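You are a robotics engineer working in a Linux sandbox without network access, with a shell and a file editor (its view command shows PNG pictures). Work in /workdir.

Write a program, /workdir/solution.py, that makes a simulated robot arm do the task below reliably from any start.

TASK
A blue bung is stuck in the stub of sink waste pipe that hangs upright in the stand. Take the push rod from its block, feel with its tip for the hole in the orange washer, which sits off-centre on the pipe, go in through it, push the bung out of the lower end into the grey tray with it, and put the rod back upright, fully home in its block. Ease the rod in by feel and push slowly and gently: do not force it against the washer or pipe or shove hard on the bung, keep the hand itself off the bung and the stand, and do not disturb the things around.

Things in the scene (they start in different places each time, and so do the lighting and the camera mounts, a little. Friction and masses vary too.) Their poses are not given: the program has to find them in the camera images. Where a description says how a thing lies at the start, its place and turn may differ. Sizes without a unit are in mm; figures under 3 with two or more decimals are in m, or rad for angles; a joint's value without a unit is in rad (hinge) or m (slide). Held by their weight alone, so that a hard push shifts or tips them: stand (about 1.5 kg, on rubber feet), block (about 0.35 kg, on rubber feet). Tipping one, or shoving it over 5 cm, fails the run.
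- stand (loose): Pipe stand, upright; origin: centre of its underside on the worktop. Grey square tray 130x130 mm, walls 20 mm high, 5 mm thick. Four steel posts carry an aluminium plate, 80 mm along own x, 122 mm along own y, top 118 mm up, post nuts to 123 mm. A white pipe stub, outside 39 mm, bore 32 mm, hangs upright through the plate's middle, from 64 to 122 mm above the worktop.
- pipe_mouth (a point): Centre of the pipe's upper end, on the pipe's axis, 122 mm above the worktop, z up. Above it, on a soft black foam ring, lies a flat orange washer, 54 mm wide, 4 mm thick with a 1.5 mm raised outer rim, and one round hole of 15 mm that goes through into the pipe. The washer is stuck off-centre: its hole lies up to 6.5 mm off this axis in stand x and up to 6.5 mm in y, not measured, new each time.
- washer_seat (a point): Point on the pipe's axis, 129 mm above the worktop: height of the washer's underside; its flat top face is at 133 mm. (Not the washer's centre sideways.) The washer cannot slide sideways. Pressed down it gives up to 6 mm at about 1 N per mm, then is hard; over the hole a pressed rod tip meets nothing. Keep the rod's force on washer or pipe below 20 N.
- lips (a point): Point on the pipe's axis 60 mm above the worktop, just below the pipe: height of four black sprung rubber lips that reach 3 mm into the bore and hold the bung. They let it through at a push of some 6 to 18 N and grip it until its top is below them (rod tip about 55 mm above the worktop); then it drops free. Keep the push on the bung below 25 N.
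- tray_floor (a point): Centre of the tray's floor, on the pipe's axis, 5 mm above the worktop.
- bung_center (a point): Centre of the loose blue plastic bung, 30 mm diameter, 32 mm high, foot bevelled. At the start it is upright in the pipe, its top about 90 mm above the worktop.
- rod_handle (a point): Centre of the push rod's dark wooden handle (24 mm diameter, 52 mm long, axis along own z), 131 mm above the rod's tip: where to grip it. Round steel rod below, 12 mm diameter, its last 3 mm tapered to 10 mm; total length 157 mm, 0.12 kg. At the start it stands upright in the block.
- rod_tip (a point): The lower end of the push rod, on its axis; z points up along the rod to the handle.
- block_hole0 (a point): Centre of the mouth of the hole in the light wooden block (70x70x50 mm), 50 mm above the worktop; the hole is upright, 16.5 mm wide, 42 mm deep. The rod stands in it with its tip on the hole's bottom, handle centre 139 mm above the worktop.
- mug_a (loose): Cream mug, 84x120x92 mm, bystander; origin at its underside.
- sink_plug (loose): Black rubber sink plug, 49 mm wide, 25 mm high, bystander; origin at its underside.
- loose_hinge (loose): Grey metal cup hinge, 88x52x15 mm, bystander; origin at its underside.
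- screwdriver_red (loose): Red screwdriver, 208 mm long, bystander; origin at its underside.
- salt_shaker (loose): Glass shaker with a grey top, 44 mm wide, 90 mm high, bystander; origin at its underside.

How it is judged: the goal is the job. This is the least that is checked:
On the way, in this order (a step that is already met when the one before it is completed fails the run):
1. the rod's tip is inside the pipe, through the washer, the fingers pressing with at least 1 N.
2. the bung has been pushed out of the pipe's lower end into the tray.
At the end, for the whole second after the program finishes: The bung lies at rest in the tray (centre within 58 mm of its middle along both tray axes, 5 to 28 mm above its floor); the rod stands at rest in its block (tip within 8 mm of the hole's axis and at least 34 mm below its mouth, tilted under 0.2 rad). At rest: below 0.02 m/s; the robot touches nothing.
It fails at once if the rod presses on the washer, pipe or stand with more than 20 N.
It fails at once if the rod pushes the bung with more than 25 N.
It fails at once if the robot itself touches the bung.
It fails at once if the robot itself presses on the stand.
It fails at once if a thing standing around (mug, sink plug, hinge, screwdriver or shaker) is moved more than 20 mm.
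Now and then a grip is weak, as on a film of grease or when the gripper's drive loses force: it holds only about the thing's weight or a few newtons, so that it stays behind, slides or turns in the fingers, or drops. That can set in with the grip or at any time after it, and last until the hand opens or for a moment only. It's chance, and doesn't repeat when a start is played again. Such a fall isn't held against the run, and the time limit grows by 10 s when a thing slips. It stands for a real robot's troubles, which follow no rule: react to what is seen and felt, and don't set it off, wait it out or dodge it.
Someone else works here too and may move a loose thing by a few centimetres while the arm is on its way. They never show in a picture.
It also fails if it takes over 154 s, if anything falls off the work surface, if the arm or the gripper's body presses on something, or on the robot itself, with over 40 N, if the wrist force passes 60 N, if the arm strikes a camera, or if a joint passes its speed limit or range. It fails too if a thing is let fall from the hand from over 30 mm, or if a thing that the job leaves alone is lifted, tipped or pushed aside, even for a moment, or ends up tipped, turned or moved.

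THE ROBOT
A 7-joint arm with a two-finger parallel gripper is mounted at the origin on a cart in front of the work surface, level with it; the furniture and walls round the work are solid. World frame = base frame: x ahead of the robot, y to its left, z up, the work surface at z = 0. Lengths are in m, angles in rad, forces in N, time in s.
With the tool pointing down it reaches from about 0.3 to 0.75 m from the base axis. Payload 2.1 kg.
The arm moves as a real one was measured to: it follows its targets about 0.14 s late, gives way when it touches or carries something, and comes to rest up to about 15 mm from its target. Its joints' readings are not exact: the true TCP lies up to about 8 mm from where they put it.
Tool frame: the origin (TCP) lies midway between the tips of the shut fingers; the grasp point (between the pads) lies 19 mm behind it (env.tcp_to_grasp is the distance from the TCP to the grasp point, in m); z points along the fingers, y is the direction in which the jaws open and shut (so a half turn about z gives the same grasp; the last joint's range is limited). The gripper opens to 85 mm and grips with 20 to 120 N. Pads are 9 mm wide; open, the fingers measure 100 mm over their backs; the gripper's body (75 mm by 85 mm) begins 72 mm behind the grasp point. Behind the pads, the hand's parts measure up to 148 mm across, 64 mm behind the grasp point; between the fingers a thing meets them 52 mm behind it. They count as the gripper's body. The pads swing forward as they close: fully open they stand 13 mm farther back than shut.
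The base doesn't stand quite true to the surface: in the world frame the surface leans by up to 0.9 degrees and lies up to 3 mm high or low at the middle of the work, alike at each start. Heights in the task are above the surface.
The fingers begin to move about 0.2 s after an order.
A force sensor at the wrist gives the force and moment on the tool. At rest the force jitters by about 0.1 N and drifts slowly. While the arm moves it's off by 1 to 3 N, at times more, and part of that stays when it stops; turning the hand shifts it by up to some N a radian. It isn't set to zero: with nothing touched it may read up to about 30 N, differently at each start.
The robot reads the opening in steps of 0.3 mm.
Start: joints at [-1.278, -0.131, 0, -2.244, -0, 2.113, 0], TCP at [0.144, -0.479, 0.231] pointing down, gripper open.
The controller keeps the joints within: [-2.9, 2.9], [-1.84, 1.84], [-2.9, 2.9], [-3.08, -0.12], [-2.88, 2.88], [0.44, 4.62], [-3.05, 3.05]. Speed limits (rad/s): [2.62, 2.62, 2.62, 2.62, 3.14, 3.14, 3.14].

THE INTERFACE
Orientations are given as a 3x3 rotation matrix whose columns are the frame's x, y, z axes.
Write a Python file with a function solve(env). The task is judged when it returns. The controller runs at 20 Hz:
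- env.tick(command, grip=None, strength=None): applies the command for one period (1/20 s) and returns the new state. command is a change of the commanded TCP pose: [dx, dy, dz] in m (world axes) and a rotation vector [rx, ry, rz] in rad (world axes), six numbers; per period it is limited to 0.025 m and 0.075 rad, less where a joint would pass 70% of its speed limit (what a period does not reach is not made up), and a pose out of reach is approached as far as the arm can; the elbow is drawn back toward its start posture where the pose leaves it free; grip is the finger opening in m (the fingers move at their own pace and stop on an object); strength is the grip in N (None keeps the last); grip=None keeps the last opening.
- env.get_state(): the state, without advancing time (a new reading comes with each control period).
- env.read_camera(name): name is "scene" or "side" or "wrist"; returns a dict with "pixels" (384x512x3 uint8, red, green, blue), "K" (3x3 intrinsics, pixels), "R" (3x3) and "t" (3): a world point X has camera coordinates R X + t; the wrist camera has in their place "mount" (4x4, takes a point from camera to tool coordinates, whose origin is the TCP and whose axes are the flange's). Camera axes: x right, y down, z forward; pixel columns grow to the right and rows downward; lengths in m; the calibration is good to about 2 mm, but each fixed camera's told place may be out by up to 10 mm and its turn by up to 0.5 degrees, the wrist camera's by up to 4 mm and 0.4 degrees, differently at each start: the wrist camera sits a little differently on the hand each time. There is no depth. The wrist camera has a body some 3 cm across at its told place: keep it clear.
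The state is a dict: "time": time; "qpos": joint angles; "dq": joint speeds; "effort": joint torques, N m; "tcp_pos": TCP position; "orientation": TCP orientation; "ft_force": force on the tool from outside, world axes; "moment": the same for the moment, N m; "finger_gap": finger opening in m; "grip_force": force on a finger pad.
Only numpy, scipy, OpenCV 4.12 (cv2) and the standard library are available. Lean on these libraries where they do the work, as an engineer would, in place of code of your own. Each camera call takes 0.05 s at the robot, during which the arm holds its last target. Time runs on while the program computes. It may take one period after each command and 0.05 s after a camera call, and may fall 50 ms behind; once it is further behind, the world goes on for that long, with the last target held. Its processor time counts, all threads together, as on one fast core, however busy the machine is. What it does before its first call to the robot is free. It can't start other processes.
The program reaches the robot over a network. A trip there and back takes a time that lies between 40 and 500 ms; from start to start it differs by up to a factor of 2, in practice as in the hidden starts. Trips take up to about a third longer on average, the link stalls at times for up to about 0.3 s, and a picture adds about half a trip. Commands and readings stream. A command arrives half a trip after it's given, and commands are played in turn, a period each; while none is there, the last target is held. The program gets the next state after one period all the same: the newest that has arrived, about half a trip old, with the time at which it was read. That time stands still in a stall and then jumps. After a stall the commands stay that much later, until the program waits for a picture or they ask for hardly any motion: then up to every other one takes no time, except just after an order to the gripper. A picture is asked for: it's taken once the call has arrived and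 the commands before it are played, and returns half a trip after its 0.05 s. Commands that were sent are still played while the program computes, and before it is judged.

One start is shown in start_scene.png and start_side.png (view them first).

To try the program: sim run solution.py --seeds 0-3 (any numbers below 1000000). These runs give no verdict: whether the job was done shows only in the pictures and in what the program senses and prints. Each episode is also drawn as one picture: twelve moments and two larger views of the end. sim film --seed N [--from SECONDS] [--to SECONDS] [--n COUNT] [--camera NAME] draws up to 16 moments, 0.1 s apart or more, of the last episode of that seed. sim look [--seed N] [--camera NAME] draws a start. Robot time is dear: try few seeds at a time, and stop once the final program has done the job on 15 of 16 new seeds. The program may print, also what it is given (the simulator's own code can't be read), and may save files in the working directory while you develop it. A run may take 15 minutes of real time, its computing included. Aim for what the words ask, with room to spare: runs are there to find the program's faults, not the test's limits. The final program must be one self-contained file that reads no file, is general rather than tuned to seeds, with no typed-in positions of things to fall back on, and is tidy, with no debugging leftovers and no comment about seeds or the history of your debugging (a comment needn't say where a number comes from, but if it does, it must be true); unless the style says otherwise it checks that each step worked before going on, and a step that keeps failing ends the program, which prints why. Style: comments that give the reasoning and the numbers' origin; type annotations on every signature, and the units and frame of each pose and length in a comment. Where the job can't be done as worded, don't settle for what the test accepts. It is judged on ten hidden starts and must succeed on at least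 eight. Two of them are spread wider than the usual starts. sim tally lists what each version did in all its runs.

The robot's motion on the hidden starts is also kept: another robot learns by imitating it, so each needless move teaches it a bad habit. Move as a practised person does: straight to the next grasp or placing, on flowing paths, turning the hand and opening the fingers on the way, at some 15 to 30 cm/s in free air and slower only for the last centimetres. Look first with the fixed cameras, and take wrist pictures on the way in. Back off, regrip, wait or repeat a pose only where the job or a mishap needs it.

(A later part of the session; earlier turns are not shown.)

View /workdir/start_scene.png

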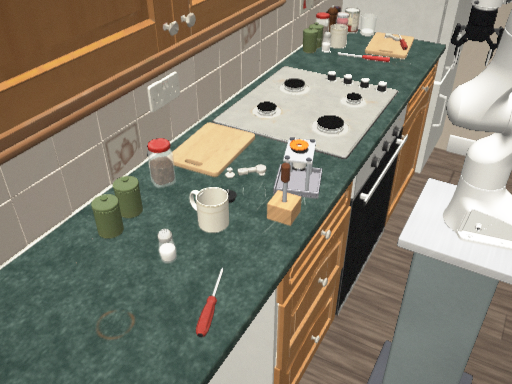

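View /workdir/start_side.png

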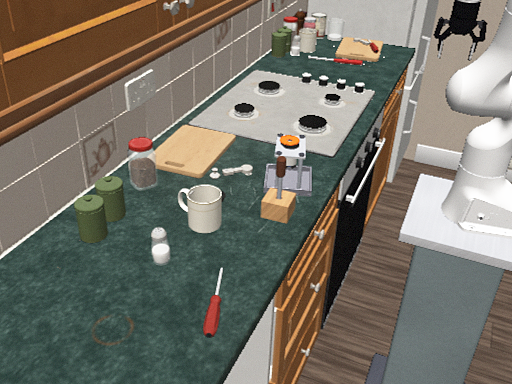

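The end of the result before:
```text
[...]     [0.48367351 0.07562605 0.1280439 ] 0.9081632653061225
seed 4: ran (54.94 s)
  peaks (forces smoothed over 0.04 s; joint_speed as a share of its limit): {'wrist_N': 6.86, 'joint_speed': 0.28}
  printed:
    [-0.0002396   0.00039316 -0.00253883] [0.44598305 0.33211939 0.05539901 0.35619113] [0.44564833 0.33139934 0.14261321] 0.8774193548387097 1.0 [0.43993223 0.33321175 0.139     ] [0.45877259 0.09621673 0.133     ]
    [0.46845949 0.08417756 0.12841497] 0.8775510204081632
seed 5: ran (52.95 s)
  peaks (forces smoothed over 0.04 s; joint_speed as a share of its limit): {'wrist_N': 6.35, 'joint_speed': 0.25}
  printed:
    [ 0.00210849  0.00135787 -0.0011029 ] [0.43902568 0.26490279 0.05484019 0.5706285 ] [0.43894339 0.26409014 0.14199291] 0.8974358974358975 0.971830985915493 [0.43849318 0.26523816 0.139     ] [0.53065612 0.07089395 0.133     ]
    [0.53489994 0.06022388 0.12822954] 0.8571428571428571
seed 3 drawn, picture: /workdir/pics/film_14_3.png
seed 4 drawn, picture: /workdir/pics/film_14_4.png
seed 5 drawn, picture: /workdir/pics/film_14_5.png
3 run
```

```bash
cd /workdir; cat > v5.py <<'E'
import pickle,glob,cv2,numpy as np,sys
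from scipy.spatial.transform import Rotation as Rot
np.set_printoptions(precision=1,suppress=True,linewidth=200,floatmode='fixed')
fs=sorted(glob.glob('data/ex2_*.pkl'));rows=[]
for f in fs:
    d=pickle.load(open(f,'rb'));P=d['pics']
    rows.append(np.hstack([cv2.resize(P[i][1]['pixels'][110:350,130:300,::-1],None,fx=1.7,fy=1.7,interpolation=cv2.INTER_CUBIC) for i in (3,4,5,6,7,8,13)]))
cv2.imwrite('pics/m.png',np.vstack(rows))
for f in fs[:2]:
  d=pickle.load(open(f,'rb'));f0=d['log'][0][4]['ft_force'];print(f)
  for i,(tg,p,t,R,s) in enumerate(d['log']):
    tip=s['tcp_pos']+s['orientation'][:,2]*.112
    if i%5==0 and tg not in('go',):print(tg,round(s['time'],2),p*1e3,'trim',t[:2]*1e3,'tcp',(s['tcp_pos']-p)*1e3,'tip',(tip-p)[:2]*1e3,np.degrees(Rot.from_matrix(s['orientation']@R.T).as_rotvec()),s['ft_force']-f0,round(s['finger_gap']*1e3,1),round(s['grip_force']))
E
python3 v5.py > o.txt; head -175 o.txt
```

View /workdir/pics/m.png

```text
data/ex2_3180209637.pkl
down 6.6 [430.4 231.6 206.4] trim [2.1 0.5] tcp [-0.0 -0.1 -0.0] tip [-1.4  1.1] [0.6 0.7 0.5] [-1.9 -0.1  0.2] 50.0 0
down 6.84 [430.5 232.7 201.2] trim [2.0 0.7] tcp [-0.2 -1.2  5.2] tip [-1.5  0.0] [0.6 0.7 0.5] [-1.9 -0.2  0.0] 50.0 0
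down 7.04 [430.9 235.1 189.5] trim [2.0 0.7] tcp [-0.6 -3.6 16.9] tip [-1.9 -2.4] [0.6 0.7 0.5] [-1.9 -0.4 -0.0] 50.0 0
down 7.32 [431.2 237.1 177.2] trim [2.0 0.7] tcp [-0.5 -5.2 28.6] tip [-1.7 -4.1] [0.6 0.6 0.5] [-2.3 -0.5 -0.0] 50.0 0
down 7.62 [431.3 237.5 164.7] trim [2.0 0.7] tcp [ 0.5 -3.1 31.9] tip [-0.6 -1.8] [0.6 0.6 0.5] [-1.6 -0.2 -0.3] 50.0 0
down 7.8 [431.3 237.5 152.2] trim [2.0 0.7] tcp [ 0.7 -1.4 35.7] tip [-0.5 -0.2] [0.6 0.6 0.5] [-2.6 -1.7  0.0] 50.0 0
down 8.11 [431.3 237.5 140.5] trim [2.0 0.7] tcp [ 1.3  0.6 32.8] tip [-0.0  1.8] [0.6 0.7 0.5] [-1.9 -0.8  0.6] 50.0 0
down 8.35 [431.3 237.5 133.4] trim [1.2 0.3] tcp [ 1.5  0.7 27.9] tip [0.2 1.9] [0.6 0.7 0.5] [-1.6 -0.6  0.2] 50.0 0
down 8.62 [431.3 237.5 128.4] trim [0.8 0.1] tcp [ 1.6  0.7 19.2] tip [0.2 1.8] [0.6 0.7 0.5] [-1.9 -0.2 -0.2] 50.0 0
down 8.85 [431.3 237.5 123.9] trim [0.6 0.1] tcp [ 1.4  0.6 13.9] tip [-0.2  1.7] [0.6 0.8 0.5] [-2.2 -0.3 -0.5] 50.0 0
down 9.12 [431.3 237.5 122.6] trim [0.6 0.0] tcp [0.8 0.4 8.7] tip [-0.7  1.5] [0.6 0.8 0.4] [-1.5 -0.5 -0.5] 50.0 0
down 9.32 [431.3 237.5 122.5] trim [ 0.4 -0.1] tcp [0.6 0.3 5.2] tip [-0.9  1.4] [0.6 0.8 0.4] [-2.5 -0.8 -0.2] 50.0 0
down 9.59 [431.3 237.5 122.5] trim [ 0.3 -0.1] tcp [0.4 0.2 0.9] tip [-1.2  1.3] [0.6 0.8 0.4] [-2.3 -0.6  0.0] 50.0 0
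close 10.68 [431.3 237.5 122.5] trim [ 0.3 -0.1] tcp [ 0.4  0.2 -0.2] tip [-1.2  1.3] [0.6 0.8 0.4] [-2.1 -0.4 -0.2] 50.0 0
close 10.85 [431.3 237.5 122.5] trim [ 0.3 -0.1] tcp [ 0.4  0.2 -0.2] tip [-1.2  1.3] [0.6 0.8 0.4] [-1.9 -0.5 -0.2] 50.0 0
close 11.18 [431.3 237.5 122.5] trim [ 0.3 -0.1] tcp [ 0.4  0.1 -0.2] tip [-1.2  1.2] [0.5 0.8 0.4] [-2.1 -0.4 -0.3] 49.5 0
close 11.43 [431.3 237.5 122.5] trim [ 0.3 -0.1] tcp [ 0.6  0.7 -0.0] tip [-0.9  1.8] [0.6 0.7 0.5] [-3.0 -1.0  3.4] 22.0 59
close 11.63 [431.3 237.5 122.5] trim [ 0.3 -0.1] tcp [ 0.6  0.7 -0.0] tip [-0.9  1.8] [0.6 0.7 0.5] [-3.2 -0.7  3.8] 22.0 59
close 11.92 [431.3 237.5 122.5] trim [ 0.3 -0.1] tcp [ 0.6  0.7 -0.0] tip [-0.9  1.8] [0.6 0.7 0.5] [-3.0 -0.6  3.9] 22.0 59
lift 12.94 [430.4 239.3 122.6] trim [ 1.2 -1.9] tcp [ 1.4 -1.1 -0.1] tip [0.0 0.0] [0.5 0.7 0.5] [-3.0 -0.5  4.4] 22.0 59
lift 13.18 [430.4 239.3 126.1] trim [ 1.2 -1.9] tcp [ 1.4 -1.1 -3.5] tip [0.0 0.0] [0.5 0.7 0.5] [-3.1 -0.6  4.4] 22.0 59
lift 13.42 [430.4 239.3 137.6] trim [ 1.2 -1.9] tcp [  1.4  -1.1 -15.1] tip [0.0 0.0] [0.5 0.7 0.5] [-3.2 -0.5  4.3] 22.0 59
lift 13.71 [430.4 239.3 152.5] trim [ 1.2 -1.9] tcp [  1.4  -1.0 -30.0] tip [-0.0  0.0] [0.5 0.7 0.5] [-3.1 -0.6  4.3] 22.0 59
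lift 13.95 [430.4 239.3 171.2] trim [ 1.2 -1.9] tcp [  1.4  -1.0 -48.5] tip [0.1 0.0] [0.5 0.7 0.5] [-3.0 -0.3 -0.3] 22.0 59
lift 14.12 [430.4 239.3 207.1] trim [ 1.2 -1.9] tcp [  2.0  -1.1 -82.3] tip [ 0.6 -0.0] [0.5 0.7 0.5] [-2.9 -0.0 -2.0] 22.0 59
lift 14.44 [432.0 234.0 252.2] trim [ 1.2 -1.9] tcp [   1.6    4.4 -107.9] tip [0.3 5.4] [0.5 0.7 0.5] [-2.1 -0.1 -2.0] 22.0 59
lift 14.71 [442.5 200.5 279.1] trim [ 1.2 -1.9] tcp [  -9.0   37.7 -109.3] tip [-10.5  38.4] [0.3 0.8 0.5] [-2.7 -0.2 -1.9] 22.0 59
lift 14.93 [460.1 144.1 289.9] trim [ 1.2 -1.9] tcp [-26.0  93.9 -82.8] tip [-27.6  94.4] [0.3 0.8 0.5] [-3.3 -0.8 -0.8] 22.0 59
lift 15.17 [474.9  97.0 294.4] trim [ 1.2 -1.9] tcp [-38.5 133.9 -47.0] tip [-39.7 134.6] [ 0.4  0.6 -0.2] [-1.6  1.2  1.6] 22.0 59
lift 15.43 [479.8  81.3 286.2] trim [ 1.2 -1.9] tcp [-32.8 117.6 -15.0] tip [-33.6 118.8] [ 0.6  0.4 -0.8] [-1.7 -0.1 -0.5] 22.0 59
lift 15.67 [479.9  80.7 276.9] trim [ 1.2 -1.9] tcp [-20.2  78.6  -1.4] tip [-21.2  79.3] [ 0.4  0.5 -0.6] [-0.3  1.7 -1.0] 22.0 59
lift 15.92 [479.9  80.7 275.0] trim [ 1.2 -1.9] tcp [-3.1 24.4  6.4] tip [-3.9 25.6] [ 0.6  0.4 -0.9] [-1.9 -1.6 -2.1] 22.0 59
lift 16.19 [479.9  80.7 275.0] trim [ 1.2 -1.9] tcp [1.6 2.2 6.6] tip [0.8 3.6] [ 0.8  0.4 -1.0] [-1.7 -1.2 -1.1] 22.0 59
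touch 17.32 [477.6  83.0 271.8] trim [ 3.5 -4.6] tcp [ 1.3 -0.4  0.2] tip [-0.2  0.3] [ 0.4  0.7 -0.8] [-2.1 -0.1 -1.5] 22.0 59
touch 17.58 [479.8  78.5 269.0] trim [ 3.6 -4.7] tcp [-1.0  4.0  3.0] tip [-2.4  4.8] [ 0.4  0.7 -0.8] [-2.3 -0.2 -1.4] 22.0 59
touch 17.79 [483.7  70.9 264.1] trim [ 3.6 -4.7] tcp [-4.8 11.6  7.9] tip [-6.2 12.3] [ 0.4  0.7 -0.8] [-2.1  0.1 -1.3] 22.0 59
touch 18.07 [487.3  63.8 259.6] trim [ 3.6 -4.7] tcp [-7.7 16.6 12.1] tip [-8.9 17.2] [ 0.3  0.6 -0.7] [-2.3  0.0 -1.3] 22.0 59
touch 18.34 [488.4  61.4 258.1] trim [ 3.6 -4.7] tcp [-5.5 11.6  9.5] tip [-6.7 12.1] [ 0.3  0.6 -0.7] [-1.5  0.4 -0.6] 22.0 59
touch 18.6 [488.5  61.4 258.0] trim [ 3.6 -4.7] tcp [-1.4  3.3  3.8] tip [-2.6  3.7] [ 0.2  0.6 -0.7] [-1.5  0.3 -1.4] 22.0 59
touch 18.77 [488.5  61.4 257.5] trim [ 3.6 -4.7] tcp [ 0.6 -0.9  1.4] tip [-0.7 -0.7] [ 0.1  0.6 -0.7] [-2.0 -0.5 -1.7] 22.0 59
touch 19.07 [488.5  61.4 255.6] trim [ 3.6 -4.0] tcp [ 1.2 -2.5  2.1] tip [-0.1 -2.4] [ 0.1  0.7 -0.7] [-1.7 -0.4 -1.4] 22.0 59
touch 19.33 [488.5  61.4 253.6] trim [ 3.6 -3.1] tcp [ 1.2 -2.3  4.1] tip [-0.0 -2.3] [-0.0  0.6 -0.7] [-2.1 -0.4 -1.2] 22.0 59
touch 19.58 [488.5  61.4 251.6] trim [ 3.5 -2.6] tcp [ 1.6 -2.6  5.8] tip [ 0.4 -2.7] [-0.1  0.6 -0.7] [-1.8 -0.5 -1.2] 22.0 59
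touch 19.83 [488.5  61.4 249.6] trim [ 3.3 -2.3] tcp [ 1.7 -1.8  5.8] tip [ 0.6 -2.1] [-0.2  0.6 -0.6] [-1.4 -0.7 -1.2] 22.0 59
touch 20.1 [488.5  61.4 247.6] trim [ 3.1 -1.9] tcp [ 1.8 -1.3  5.6] tip [ 0.7 -1.8] [-0.2  0.6 -0.5] [-1.9 -0.4 -1.6] 22.0 59
touch 20.35 [488.5  61.4 245.6] trim [ 3.0 -1.5] tcp [ 1.7 -1.2  5.8] tip [ 0.5 -1.7] [-0.3  0.6 -0.5] [-2.6 -0.1 -1.5] 22.0 59
touch 20.55 [488.5  61.4 243.6] trim [ 3.0 -1.0] tcp [ 1.5 -1.2  6.4] tip [ 0.4 -1.8] [-0.3  0.6 -0.5] [-1.9 -0.5 -1.2] 22.0 59
touch 20.82 [488.5  61.4 241.6] trim [ 2.9 -0.7] tcp [ 1.4 -0.9  6.2] tip [ 0.3 -1.6] [-0.4  0.6 -0.4] [-2.2 -0.4 -1.5] 22.0 59
touch 21.09 [488.5  61.4 239.6] trim [ 2.9 -0.4] tcp [ 1.3 -0.6  6.0] tip [ 0.2 -1.4] [-0.4  0.6 -0.4] [-2.2 -0.6 -1.0] 22.0 59
touch 21.34 [488.5  61.4 237.6] trim [ 2.8 -0.1] tcp [ 1.4 -0.4  7.2] tip [ 0.4 -1.2] [-0.4  0.5 -0.3] [-2.2 -0.4 -0.4] 22.0 59
touch 21.59 [488.5  61.4 235.6] trim [2.6 0.1] tcp [ 1.4 -0.3  8.8] tip [ 0.5 -1.2] [-0.5  0.5 -0.3] [-2.5 -0.7  1.0] 22.0 59
touch 21.85 [488.5  61.4 234.4] trim [2.5 0.3] tcp [ 1.5 -0.2  9.6] tip [ 0.6 -1.1] [-0.5  0.4 -0.3] [-2.4 -0.7  2.5] 22.0 59
touch 22.09 [488.5  61.4 234.4] trim [2.5 0.3] tcp [ 1.5 -0.1  9.3] tip [ 0.7 -1.1] [-0.5  0.4 -0.3] [-2.9 -0.8  3.2] 22.0 59
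touch 22.35 [488.5  61.4 234.4] trim [2.5 0.3] tcp [ 1.6 -0.0  9.0] tip [ 0.8 -1.0] [-0.5  0.4 -0.3] [-3.2 -0.6  4.7] 22.0 59
touch 22.6 [488.5  61.4 234.4] trim [2.5 0.3] tcp [ 1.5 -0.0  9.0] tip [ 0.8 -1.0] [-0.5  0.4 -0.3] [-3.1 -0.8  4.7] 22.0 59
up 23.57 [488.5  61.4 234.5] trim [2.3 0.6] tcp [1.5 0.1 9.0] tip [ 0.8 -1.1] [-0.6  0.3 -0.3] [-2.9 -0.5  4.5] 22.0 59
up 23.82 [488.5  61.4 237.4] trim [2.0 1.0] tcp [1.5 0.1 6.1] tip [ 0.8 -1.1] [-0.6  0.3 -0.3] [-2.9 -0.5  4.6] 22.0 59
up 24.09 [488.5  61.4 246.4] trim [1.8 1.2] tcp [ 1.5  0.1 -3.0] tip [ 0.8 -1.1] [-0.6  0.3 -0.3] [-3.0 -0.6  4.7] 22.0 59
up 24.32 [488.3  61.9 255.8] trim [1.7 1.4] tcp [  1.7  -0.3 -12.4] tip [ 1.0 -1.5] [-0.6  0.3 -0.3] [-3.0 -0.7  4.6] 22.0 59
up 24.61 [486.8  66.4 259.6] trim [1.7 1.4] tcp [  3.4  -4.8 -16.0] tip [ 2.7 -6.0] [-0.6  0.3 -0.2] [-2.8 -0.5  3.7] 22.0 59
up 24.86 [484.6  73.0 259.7] trim [1.7 1.4] tcp [  7.0 -10.5 -14.2] tip [  6.8 -11.7] [-0.6  0.1 -0.2] [-1.9 -0.1 -1.4] 22.0 59
up 25.11 [483.7  75.6 257.9] trim [1.7 1.4] tcp [  8.2 -11.1  -9.3] tip [  7.9 -12.3] [-0.6  0.2  0.1] [-1.6  0.2 -1.3] 22.0 59
up 25.35 [483.7  75.6 254.9] trim [1.7 1.4] tcp [ 7.5 -6.3 -5.2] tip [ 7.1 -7.8] [-0.7  0.2  0.6] [-1.9 -0.6 -1.4] 22.0 59
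up 25.61 [483.7  75.6 252.0] trim [1.7 1.4] tcp [ 6.7 -1.8 -2.2] tip [ 6.2 -3.2] [-0.7  0.2  1.1] [-2.0 -0.3 -1.5] 22.0 59
up 25.83 [483.7  75.6 250.2] trim [0.8 1.8] tcp [ 6.6 -1.3 -0.4] tip [ 6.2 -2.7] [-0.7  0.2  1.1] [-2.0 -0.5 -1.2] 22.0 59
up 26.11 [483.7  75.6 250.0] trim [-2.2  3.1] tcp [ 6.6 -1.4 -0.3] tip [ 6.1 -2.8] [-0.7  0.2  1.1] [-2.0 -0.3 -1.3] 22.0 59
up 26.28 [483.7  75.6 250.0] trim [-3.3  3.7] tcp [ 5.8 -1.5 -1.2] tip [ 5.2 -2.9] [-0.7  0.3  1.1] [-1.8 -0.2 -1.5] 22.0 59
up 26.61 [483.7  75.6 250.0] trim [-2.6  4.1] tcp [ 3.7 -1.1 -3.5] tip [ 2.5 -2.6] [-0.8  0.6  1.1] [-1.7 -0.6 -1.3] 22.0 59
up 26.84 [483.7  75.6 250.0] trim [-2.6  4.4] tcp [ 2.8 -0.2 -4.3] tip [ 1.4 -1.8] [-0.8  0.7  1.1] [-1.8 -0.6 -1.0] 22.0 59
up 27.11 [483.7  75.6 250.0] trim [-3.5  4.8] tcp [ 2.8 -0.0 -4.3] tip [ 1.4 -1.6] [-0.8  0.7  1.1] [-1.8 -0.6 -1.1] 22.0 59
in 28.05 [483.7  75.6 249.8] trim [-4.0  4.9] tcp [ 2.7  0.5 -4.0] tip [ 1.3 -1.1] [-0.8  0.7  1.0] [-2.0 -0.8 -1.3] 22.0 59
in 28.32 [483.7  75.6 247.6] trim [-3.8  5.1] tcp [ 2.7  0.5 -1.9] tip [ 1.3 -1.1] [-0.8  0.7  1.0] [-1.8 -0.9 -1.3] 22.0 59
in 28.57 [483.7  75.6 244.6] trim [-4.1  5.4] tcp [2.6 0.5 1.0] tip [ 1.2 -1.1] [-0.8  0.7  1.0] [-1.8 -0.7 -1.4] 22.0 59
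in 28.78 [483.7  75.6 241.6] trim [-4.5  5.7] tcp [2.3 0.6 3.7] tip [ 0.8 -1.0] [-0.8  0.8  1.0] [-1.7 -0.4 -0.6] 22.0 59
in 29.07 [483.7  75.6 238.6] trim [-4.6  5.9] tcp [2.2 0.6 5.7] tip [ 0.7 -1.0] [-0.8  0.7  1.0] [-1.9 -0.7  0.5] 22.0 59
in 29.29 [483.7  75.6 235.6] trim [-4.6  6.0] tcp [2.2 0.7 8.2] tip [ 0.9 -0.9] [-0.8  0.7  1.0] [-2.4 -0.7  2.0] 22.0 59
out 31.74 [483.7  75.6 234.6] trim [-4.7  6.1] tcp [2.2 0.8 7.7] tip [ 1.3 -0.7] [-0.8  0.4  1.0] [-2.8 -0.8  6.9] 22.0 60
out 32.02 [483.7  75.6 241.0] trim [-4.7  6.1] tcp [2.2 0.8 1.3] tip [ 1.3 -0.7] [-0.8  0.4  1.0] [-2.9 -0.9  6.9] 22.0 60
out 32.29 [483.7  75.6 255.4] trim [-4.7  6.1] tcp [  2.2   0.8 -13.1] tip [ 1.3 -0.7] [-0.8  0.4  1.0] [-3.1 -0.8  6.8] 22.0 60
out 32.53 [483.7  75.6 269.5] trim [-4.7  6.1] tcp [  2.2   0.8 -26.8] tip [ 1.5 -0.7] [-0.8  0.4  1.0] [-3.5 -1.1  5.3] 22.0 60
out 32.74 [483.7  75.6 274.9] trim [-4.7  6.1] tcp [  2.4   0.9 -30.6] tip [ 1.9 -0.5] [-0.7  0.2  1.0] [-2.3 -0.8  1.2] 22.0 59
out 33.04 [483.7  75.6 275.0] trim [-4.7  6.1] tcp [ -0.3   0.6 -24.4] tip [-1.0 -0.9] [-0.8  0.4  1.0] [-1.7 -0.6 -1.9] 22.0 59
back 34.05 [483.7  75.6 275.0] trim [-4.7  6.1] tcp [-0.6  0.5 -9.0] tip [-0.9 -1.0] [-0.7  0.2  0.9] [-2.1 -0.4 -1.5] 22.0 59
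back 34.27 [482.1  80.7 274.8] trim [-4.7  6.1] tcp [ 1.0 -4.6 -8.8] tip [ 0.7 -6.0] [-0.7  0.2  0.9] [-2.0 -0.5 -1.7] 22.0 59
back 34.53 [471.4 113.9 273.8] trim [-4.7  6.1] tcp [ 11.6 -37.8  -7.8] tip [ 11.3 -39.2] [-0.7  0.2  0.9] [-1.9 -0.4 -1.6] 22.0 59
back 34.8 [453.2 170.7 272.0] trim [-4.7  6.1] tcp [ 29.5 -93.2  -6.0] tip [ 29.2 -94.7] [-0.7  0.2  0.9] [-2.0 -0.7 -1.5] 22.0 59
back 35.02 [437.5 219.7 265.2] trim [-4.7  6.1] tcp [  41.9 -125.8    0.7] tip [  41.4 -127.0] [-0.6  0.2  0.8] [-0.8 -0.4 -2.0] 22.0 59
back 35.31 [431.9 237.2 243.5] trim [-4.7  6.1] tcp [ 31.4 -82.9  21.9] tip [ 30.9 -84.0] [-0.5  0.3  0.8] [-1.6  0.2  0.3] 22.0 59
back 35.5 [431.6 238.0 215.1] trim [-4.7  6.1] tcp [ 14.5 -39.8  49.9] tip [ 14.1 -41.2] [-0.7  0.2  1.0] [-3.1  0.4 -1.1] 22.0 59
back 35.79 [431.6 238.0 197.8] trim [-4.7  6.1] tcp [-2.5 -2.9 60.4] tip [-2.4 -4.4] [-0.8 -0.1  1.1] [-1.1 -0.2 -0.3] 22.0 59
back 36.03 [431.6 238.0 195.0] trim [-4.7  6.1] tcp [-3.8  2.3 37.3] tip [-4.0  1.1] [-0.6  0.1  1.0] [-1.4  0.6 -0.9] 22.0 59
back 36.29 [431.6 238.0 195.0] trim [-4.7  6.1] tcp [-3.8  2.3  9.5] tip [-4.7  1.4] [-0.4  0.5  0.9] [-1.5 -0.1 -0.8] 22.0 59
back 37.3 [431.6 238.0 195.0] trim [-4.7  6.1] tcp [-4.5  3.6 -0.8] tip [-5.9  3.2] [-0.2  0.7  0.8] [-1.7 -0.3 -1.1] 22.0 59
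back 37.56 [431.6 238.0 195.0] trim [-4.7  6.1] tcp [-4.5  3.6 -0.8] tip [-5.9  3.2] [-0.2  0.7  0.8] [-1.6 -0.4 -1.1] 22.0 59
back 37.79 [431.6 238.0 195.0] trim [-4.7  6.1] tcp [-4.5  3.6 -0.8] tip [-5.9  3.3] [-0.2  0.7  0.8] [-1.8 -0.4 -1.2] 22.0 59
back 38.0 [431.6 238.0 195.0] trim [-4.7  6.1] tcp [-4.6  3.8 -0.7] tip [-6.0  3.5] [-0.1  0.7  0.7] [-1.9 -0.3 -1.3] 22.0 59
data/ex2_3196594992.pkl
down 6.94 [436.3 264.5 205.0] trim [2.4 0.9] tcp [-0.1 -0.1  1.1] tip [-1.5  1.1] [0.6 0.7 0.5] [-1.1 -3.4 -0.1] 50.0 0
down 7.21 [437.2 264.3 196.1] trim [2.7 0.8] tcp [-0.9  0.1  9.9] tip [-2.4  1.2] [0.6 0.7 0.5] [-1.2 -3.4 -0.0] 50.0 0
down 7.45 [438.3 264.2 183.7] trim [2.7 0.8] tcp [-2.1  0.1 22.2] tip [-3.5  1.3] [0.6 0.7 0.5] [-1.3 -3.7 -0.1] 50.0 0
down 7.68 [438.9 264.1 171.2] trim [2.7 0.8] tcp [-1.5  0.6 32.5] tip [-2.8  1.8] [0.6 0.7 0.5] [-1.9 -3.6  0.0] 50.0 0
down 7.87 [438.9 264.1 158.8] trim [2.7 0.8] tcp [ 0.0  0.8 37.8] tip [-1.2  2.0] [0.6 0.6 0.5] [-1.3 -4.2 -0.1] 50.0 0
down 8.18 [438.9 264.1 146.3] trim [2.7 0.8] tcp [ 1.6  0.7 33.8] tip [0.1 1.9] [0.6 0.8 0.5] [-0.9 -3.7 -0.1] 50.0 0
down 8.46 [438.9 264.1 136.7] trim [1.6 0.4] tcp [ 2.2  0.9 31.0] tip [0.6 2.1] [0.6 0.8 0.5] [-0.8 -2.9 -0.4] 50.0 0
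down 8.67 [438.9 264.1 131.3] trim [1.0 0.1] tcp [ 2.1  0.9 26.1] tip [0.6 2.1] [0.6 0.8 0.5] [-0.2 -3.2 -0.1] 50.0 0
down 8.94 [438.9 264.1 126.3] trim [0.7 0.0] tcp [ 1.9  0.8 17.4] tip [0.4 2.0] [0.6 0.8 0.5] [-1.0 -3.1  0.7] 50.0 0
down 9.18 [438.9 264.1 123.3] trim [ 0.7 -0.0] tcp [ 1.1  0.5 12.1] tip [-0.6  1.7] [0.6 0.9 0.5] [-1.3 -3.3  0.7] 50.0 0
down 9.44 [438.9 264.1 123.0] trim [ 0.5 -0.1] tcp [0.7 0.4 7.4] tip [-1.0  1.5] [0.6 0.8 0.5] [-1.4 -3.4  0.3] 50.0 0
down 9.71 [438.9 264.1 123.0] trim [ 0.4 -0.2] tcp [0.4 0.2 2.7] tip [-1.2  1.4] [0.6 0.8 0.5] [-0.7 -3.3  0.3] 50.0 0
down 9.96 [438.9 264.1 123.0] trim [ 0.4 -0.2] tcp [0.4 0.2 0.3] tip [-1.2  1.2] [0.6 0.9 0.4] [-1.2 -3.3 -0.1] 50.0 0
close 11.04 [438.9 264.1 123.0] trim [ 0.4 -0.2] tcp [ 0.6 -0.1  0.1] tip [-1.0  0.8] [0.5 0.8 0.5] [-1.0 -3.4  0.2] 50.0 0
close 11.29 [438.9 264.1 123.0] trim [ 0.4 -0.2] tcp [ 0.6 -0.1  0.1] tip [-1.0  0.8] [0.5 0.8 0.5] [-1.1 -3.4  0.1] 50.0 0
close 11.53 [438.9 264.1 123.0] trim [ 0.4 -0.2] tcp [ 0.7 -0.2  0.1] tip [-0.9  0.7] [0.4 0.8 0.5] [-1.1 -3.4 -0.2] 40.3 0
close 11.79 [438.9 264.1 123.0] trim [ 0.4 -0.2] tcp [0.9 0.3 0.2] tip [-0.5  1.2] [0.5 0.7 0.5] [-2.6 -3.8  4.2] 22.0 59
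close 12.04 [438.9 264.1 123.0] trim [ 0.4 -0.2] tcp [0.9 0.4 0.2] tip [-0.5  1.2] [0.4 0.7 0.5] [-2.3 -3.7  4.7] 22.0 59
close 12.29 [438.9 264.1 123.0] trim [ 0.4 -0.2] tcp [0.8 0.4 0.2] tip [-0.5  1.2] [0.4 0.7 0.5] [-2.5 -3.7  5.4] 22.0 59
lift 13.35 [438.5 265.3 123.8] trim [ 0.9 -1.4] tcp [ 1.3 -0.7 -0.6] tip [ 0.0 -0.0] [0.3 0.7 0.6] [-2.5 -3.6  6.2] 22.0 59
lift 13.59 [438.5 265.3 130.4] trim [ 0.9 -1.4] tcp [ 1.3 -0.7 -7.3] tip [-0.0  0.0] [0.3 0.7 0.6] [-2.7 -3.6  6.3] 22.0 59
lift 13.85 [438.5 265.3 144.2] trim [ 0.9 -1.4] tcp [  1.3  -0.6 -21.0] tip [0.0 0.0] [0.3 0.6 0.6] [-2.7 -3.6  5.8] 22.0 59
lift 14.1 [438.5 265.3 159.5] trim [ 0.9 -1.4] tcp [  1.3  -0.6 -36.2] tip [0.1 0.0] [0.3 0.6 0.6] [-2.7 -3.5  3.1] 22.0 59
lift 14.32 [438.5 265.3 183.7] trim [ 0.9 -1.4] tcp [  1.6  -0.7 -59.9] tip [ 0.4 -0.1] [0.3 0.6 0.6] [-1.2 -3.6 -1.6] 22.0 59
lift 14.61 [438.6 264.9 226.3] trim [ 0.9 -1.4] tcp [  2.7  -1.0 -90.2] tip [ 1.5 -0.5] [0.2 0.6 0.5] [-1.1 -3.4 -1.5] 22.0 59
lift 14.84 [445.2 251.1 265.7] trim [ 0.9 -1.4] tcp [  -3.7   12.9 -111.8] tip [-4.9 13.2] [0.1 0.6 0.5] [-1.3 -3.9 -1.6] 22.0 59
lift 15.12 [466.0 207.2 282.2] trim [ 0.9 -1.4] tcp [-24.0  56.4 -93.0] tip [-25.3  56.3] [-0.0  0.7  0.5] [-1.6 -3.2 -2.0] 22.0 59
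lift 15.26 [492.4 151.4 289.6] trim [ 0.9 -1.4] tcp [-49.7 111.5 -73.8] tip [-50.9 111.3] [-0.1  0.6  0.4] [-3.1 -2.8 -1.7] 22.0 59
lift 15.6 [517.1  99.4 295.1] trim [ 0.9 -1.4] tcp [-63.5 140.4 -30.1] tip [-64.1 141.0] [ 0.3  0.3 -0.6] [-2.0 -2.4 -1.7] 22.0 59
lift 15.86 [529.7  72.8 290.7] trim [ 0.9 -1.4] tcp [-55.6 123.9 -17.6] tip [-56.4 124.9] [ 0.5  0.4 -0.7] [-0.4 -4.5 -1.8] 22.0 59
lift 16.04 [531.1  69.7 279.6] trim [ 0.9 -1.4] tcp [-39.5  84.3  -0.9] tip [-40.0  85.6] [ 0.6  0.2 -0.7] [-1.6 -3.0 -1.6] 22.0 59
lift 16.35 [531.1  69.7 275.2] trim [ 0.9 -1.4] tcp [-14.6  21.0  13.9] tip [-14.0  22.8] [ 0.9 -0.3 -0.9] [-1.6 -4.4  0.5] 22.0 59
lift 16.59 [531.1  69.7 275.0] trim [ 0.9 -1.4] tcp [-6.8  1.6  7.3] tip [-7.3  2.8] [ 0.6  0.3 -0.9] [-0.9 -3.4 -2.3] 22.0 59
touch 17.65 [526.7  71.7 269.5] trim [ 5.5 -3.3] tcp [ 1.4 -0.3  0.0] tip [-0.0  0.0] [ 0.2  0.7 -0.8] [-1.7 -3.4 -1.5] 22.0 59
touch 17.91 [527.9  69.3 268.5] trim [ 5.5 -3.5] tcp [0.2 2.1 1.1] tip [-1.2  2.5] [ 0.2  0.7 -0.8] [-1.4 -3.5 -1.4] 22.0 59
touch 18.14 [531.8  61.7 265.2] trim [ 5.5 -3.5] tcp [-3.7  9.6  4.4] tip [-5.1 10.0] [ 0.2  0.7 -0.8] [-1.4 -3.4 -1.3] 22.0 59
touch 18.43 [536.0  53.5 261.5] trim [ 5.5 -3.5] tcp [-7.6 17.0  8.1] tip [-9.0 17.3] [ 0.2  0.7 -0.7] [-1.1 -3.2 -1.2] 22.0 59
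touch 18.64 [539.3  47.1 258.7] trim [ 5.5 -3.5] tcp [-9.2 18.9  9.8] tip [-10.4  19.2] [ 0.2  0.6 -0.7] [-1.9 -3.1 -1.5] 22.0 59
touch 18.93 [539.8  46.1 258.2] trim [ 5.5 -3.5] tcp [-6.0  9.8  5.3] tip [-7.1 10.0] [ 0.1  0.6 -0.7] [-1.4 -2.9 -1.3] 22.0 59
touch 19.18 [539.8  46.1 258.1] trim [ 5.5 -3.5] tcp [-3.0  1.8  0.9] tip [-4.2  1.9] [ 0.0  0.6 -0.7] [-1.5 -3.2 -1.6] 22.0 59
touch 19.43 [539.8  46.1 257.0] trim [ 5.5 -3.5] tcp [-1.7 -2.1 -0.2] tip [-2.9 -2.1] [-0.0  0.6 -0.7] [-0.9 -3.7 -1.1] 22.0 59
touch 19.67 [539.8  46.1 255.0] trim [ 6.6 -2.7] tcp [-1.7 -1.6  1.7] tip [-2.9 -1.7] [-0.0  0.6 -0.7] [-0.8 -3.2 -1.3] 22.0 59
touch 19.93 [539.8  46.1 253.0] trim [ 7.6 -2.3] tcp [-1.6 -1.5  3.8] tip [-2.8 -1.6] [-0.1  0.6 -0.7] [-0.8 -3.6 -1.0] 22.0 59
touch 20.17 [539.8  46.1 251.0] trim [ 7.9 -2.0] tcp [-1.1 -1.5  5.0] tip [-2.2 -1.7] [-0.1  0.6 -0.7] [-1.0 -3.7 -1.1] 22.0 59
touch 20.41 [539.8  46.1 249.0] trim [ 7.7 -1.9] tcp [-0.1 -0.9  4.8] tip [-1.2 -1.1] [-0.1  0.6 -0.6] [-1.2 -3.5 -1.6] 22.0 59
touch 20.65 [539.8  46.1 247.0] trim [ 7.8 -1.7] tcp [ 0.8 -0.6  4.6] tip [-0.3 -0.8] [-0.1  0.6 -0.6] [-1.1 -4.1 -1.5] 22.0 59
touch 20.9 [539.8  46.1 245.0] trim [ 7.8 -1.5] tcp [ 1.5 -0.5  5.1] tip [ 0.3 -0.8] [-0.2  0.6 -0.6] [-1.4 -3.8 -1.1] 22.0 59
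touch 21.18 [539.8  46.1 243.0] trim [ 7.4 -1.4] tcp [ 2.2 -0.3  5.5] tip [ 1.0 -0.7] [-0.2  0.6 -0.6] [-0.9 -3.9 -0.6] 22.0 59
touch 21.43 [539.8  46.1 241.0] trim [ 6.9 -1.3] tcp [ 2.8 -0.2  5.9] tip [ 1.7 -0.5] [-0.2  0.6 -0.5] [-0.8 -3.7 -0.9] 22.0 59
touch 21.59 [539.8  46.1 239.0] trim [ 6.4 -1.2] tcp [ 3.0 -0.1  7.2] tip [ 1.7 -0.5] [-0.2  0.6 -0.5] [-2.6 -3.7 -1.0] 22.0 59
touch 21.93 [539.8  46.1 237.0] trim [ 6.1 -1.1] tcp [ 3.0 -0.0  9.1] tip [ 1.7 -0.4] [-0.2  0.6 -0.5] [-3.3 -3.6 -0.3] 22.0 59
touch 22.18 [539.8  46.1 235.0] trim [ 5.7 -1.1] tcp [ 3.1  0.2 10.1] tip [ 2.0 -0.2] [-0.2  0.6 -0.5] [-2.9 -3.5  0.2] 22.0 59
touch 22.39 [539.8  46.1 233.0] trim [ 5.1 -1.1] tcp [ 3.2  0.2 11.7] tip [ 2.1 -0.2] [-0.2  0.6 -0.5] [-2.7 -3.4  1.2] 22.0 59
touch 22.68 [539.8  46.1 232.6] trim [ 5.0 -1.1] tcp [ 3.3  0.3 11.7] tip [ 2.3 -0.1] [-0.2  0.5 -0.5] [-2.7 -3.4  2.6] 22.0 59
touch 22.93 [539.8  46.1 232.6] trim [ 5.0 -1.1] tcp [ 3.3  0.3 11.4] tip [ 2.4 -0.1] [-0.2  0.5 -0.5] [-2.6 -3.5  3.6] 22.0 59
touch 23.16 [539.8  46.1 232.6] trim [ 5.0 -1.1] tcp [ 3.3  0.3 11.2] tip [ 2.4 -0.1] [-0.2  0.5 -0.5] [-2.6 -3.6  4.1] 22.0 59
touch 23.34 [539.8  46.1 232.6] trim [ 5.0 -1.1] tcp [ 3.4  0.3 11.2] tip [ 2.4 -0.1] [-0.2  0.5 -0.5] [-2.7 -3.5  4.3] 22.0 59
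up 24.49 [539.8  46.1 233.0] trim [ 3.8 -1.0] tcp [ 3.3  0.3 10.8] tip [ 2.4 -0.1] [-0.2  0.5 -0.5] [-2.8 -3.7  4.3] 22.0 59
up 24.75 [539.8  46.1 238.8] trim [ 3.1 -1.0] tcp [3.3 0.3 5.1] tip [ 2.4 -0.1] [-0.2  0.5 -0.5] [-2.7 -3.6  4.1] 22.0 59
up 25.0 [539.8  46.1 248.6] trim [ 2.8 -1.0] tcp [ 3.3  0.3 -4.8] tip [ 2.4 -0.1] [-0.2  0.5 -0.5] [-2.6 -3.7  4.3] 22.0 59
up 25.21 [539.2  47.7 256.6] trim [ 2.4 -0.8] tcp [  3.9  -1.3 -12.8] tip [ 3.0 -1.7] [-0.2  0.5 -0.5] [-2.5 -3.8  4.4] 22.0 59
up 25.43 [537.2  53.7 259.0] trim [ 2.4 -0.8] tcp [  6.0  -7.4 -15.1] tip [ 5.1 -7.7] [-0.2  0.5 -0.5] [-2.4 -3.9  3.5] 22.0 59
up 25.75 [535.3  59.2 259.4] trim [ 2.4 -0.8] tcp [  8.5 -12.4 -13.7] tip [  7.9 -12.7] [-0.2  0.3 -0.5] [-2.5 -3.6 -1.0] 22.0 59
up 25.99 [534.9  60.2 257.0] trim [ 2.4 -0.8] tcp [  8.7 -10.6  -7.9] tip [  8.1 -10.9] [-0.2  0.3 -0.2] [-1.1 -3.8 -1.5] 22.0 59
up 26.23 [534.9  60.2 254.0] trim [ 2.4 -0.8] tcp [ 7.7 -5.3 -2.5] tip [ 7.2 -5.6] [-0.2  0.3  0.4] [-1.4 -3.4 -1.1] 22.0 59
up 26.46 [534.9  60.2 251.2] trim [ 2.4 -0.8] tcp [ 7.1 -1.7  0.8] tip [ 6.6 -2.1] [-0.2  0.3  0.8] [-0.9 -3.2 -1.8] 22.0 59
up 26.75 [534.9  60.2 250.2] trim [-0.1 -0.1] tcp [ 7.1 -1.3  1.8] tip [ 6.6 -1.7] [-0.2  0.3  0.8] [-1.2 -3.5 -1.2] 22.0 59
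up 27.0 [534.9  60.2 250.2] trim [-2.3  0.4] tcp [ 6.9 -1.3  1.6] tip [ 6.3 -1.7] [-0.2  0.3  0.8] [-1.0 -3.4 -1.2] 22.0 59
up 27.23 [534.9  60.2 250.2] trim [-2.8  0.7] tcp [ 5.6 -1.5  0.1] tip [ 4.7 -1.9] [-0.2  0.5  0.8] [-1.1 -3.2 -1.0] 22.0 59
up 27.48 [534.9  60.2 250.2] trim [-2.3  1.0] tcp [ 3.8 -1.2 -2.0] tip [ 2.3 -1.7] [-0.2  0.7  0.9] [-0.9 -3.4 -1.4] 22.0 59
up 27.74 [534.9  60.2 250.2] trim [-2.7  1.3] tcp [ 2.8 -0.7 -3.0] tip [ 1.1 -1.2] [-0.2  0.9  0.9] [-1.3 -3.8 -1.2] 22.0 59
in 28.68 [534.9  60.2 250.2] trim [-3.3  1.5] tcp [ 2.7 -0.1 -3.1] tip [ 1.0 -0.6] [-0.2  0.9  0.9] [-1.5 -3.6 -1.3] 22.0 59
in 28.96 [534.9  60.2 249.4] trim [-3.4  1.4] tcp [ 2.7 -0.1 -2.2] tip [ 1.0 -0.6] [-0.2  0.9  0.9] [-1.3 -3.5 -1.3] 22.0 59
in 29.24 [534.9  60.2 246.6] trim [-3.4  1.6] tcp [ 2.6 -0.1  0.5] tip [ 1.0 -0.6] [-0.2  0.9  0.9] [-1.4 -3.4 -1.3] 22.0 59
in 29.51 [534.9  60.2 243.6] trim [-3.6  1.8] tcp [ 2.4 -0.1  3.1] tip [ 0.6 -0.6] [-0.2  0.9  0.9] [-1.2 -3.3 -1.2] 22.0 59
in 29.77 [534.9  60.2 240.6] trim [-3.6  2.0] tcp [ 1.5 -0.2  4.9] tip [-0.6 -0.8] [-0.3  1.0  0.9] [-2.0 -3.7 -1.6] 22.0 59
in 30.01 [534.9  60.2 237.6] trim [-3.0  2.1] tcp [ 0.8 -0.2  5.5] tip [-1.2 -0.7] [-0.3  1.0  0.9] [-1.0 -3.8 -0.9] 22.0 59
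```

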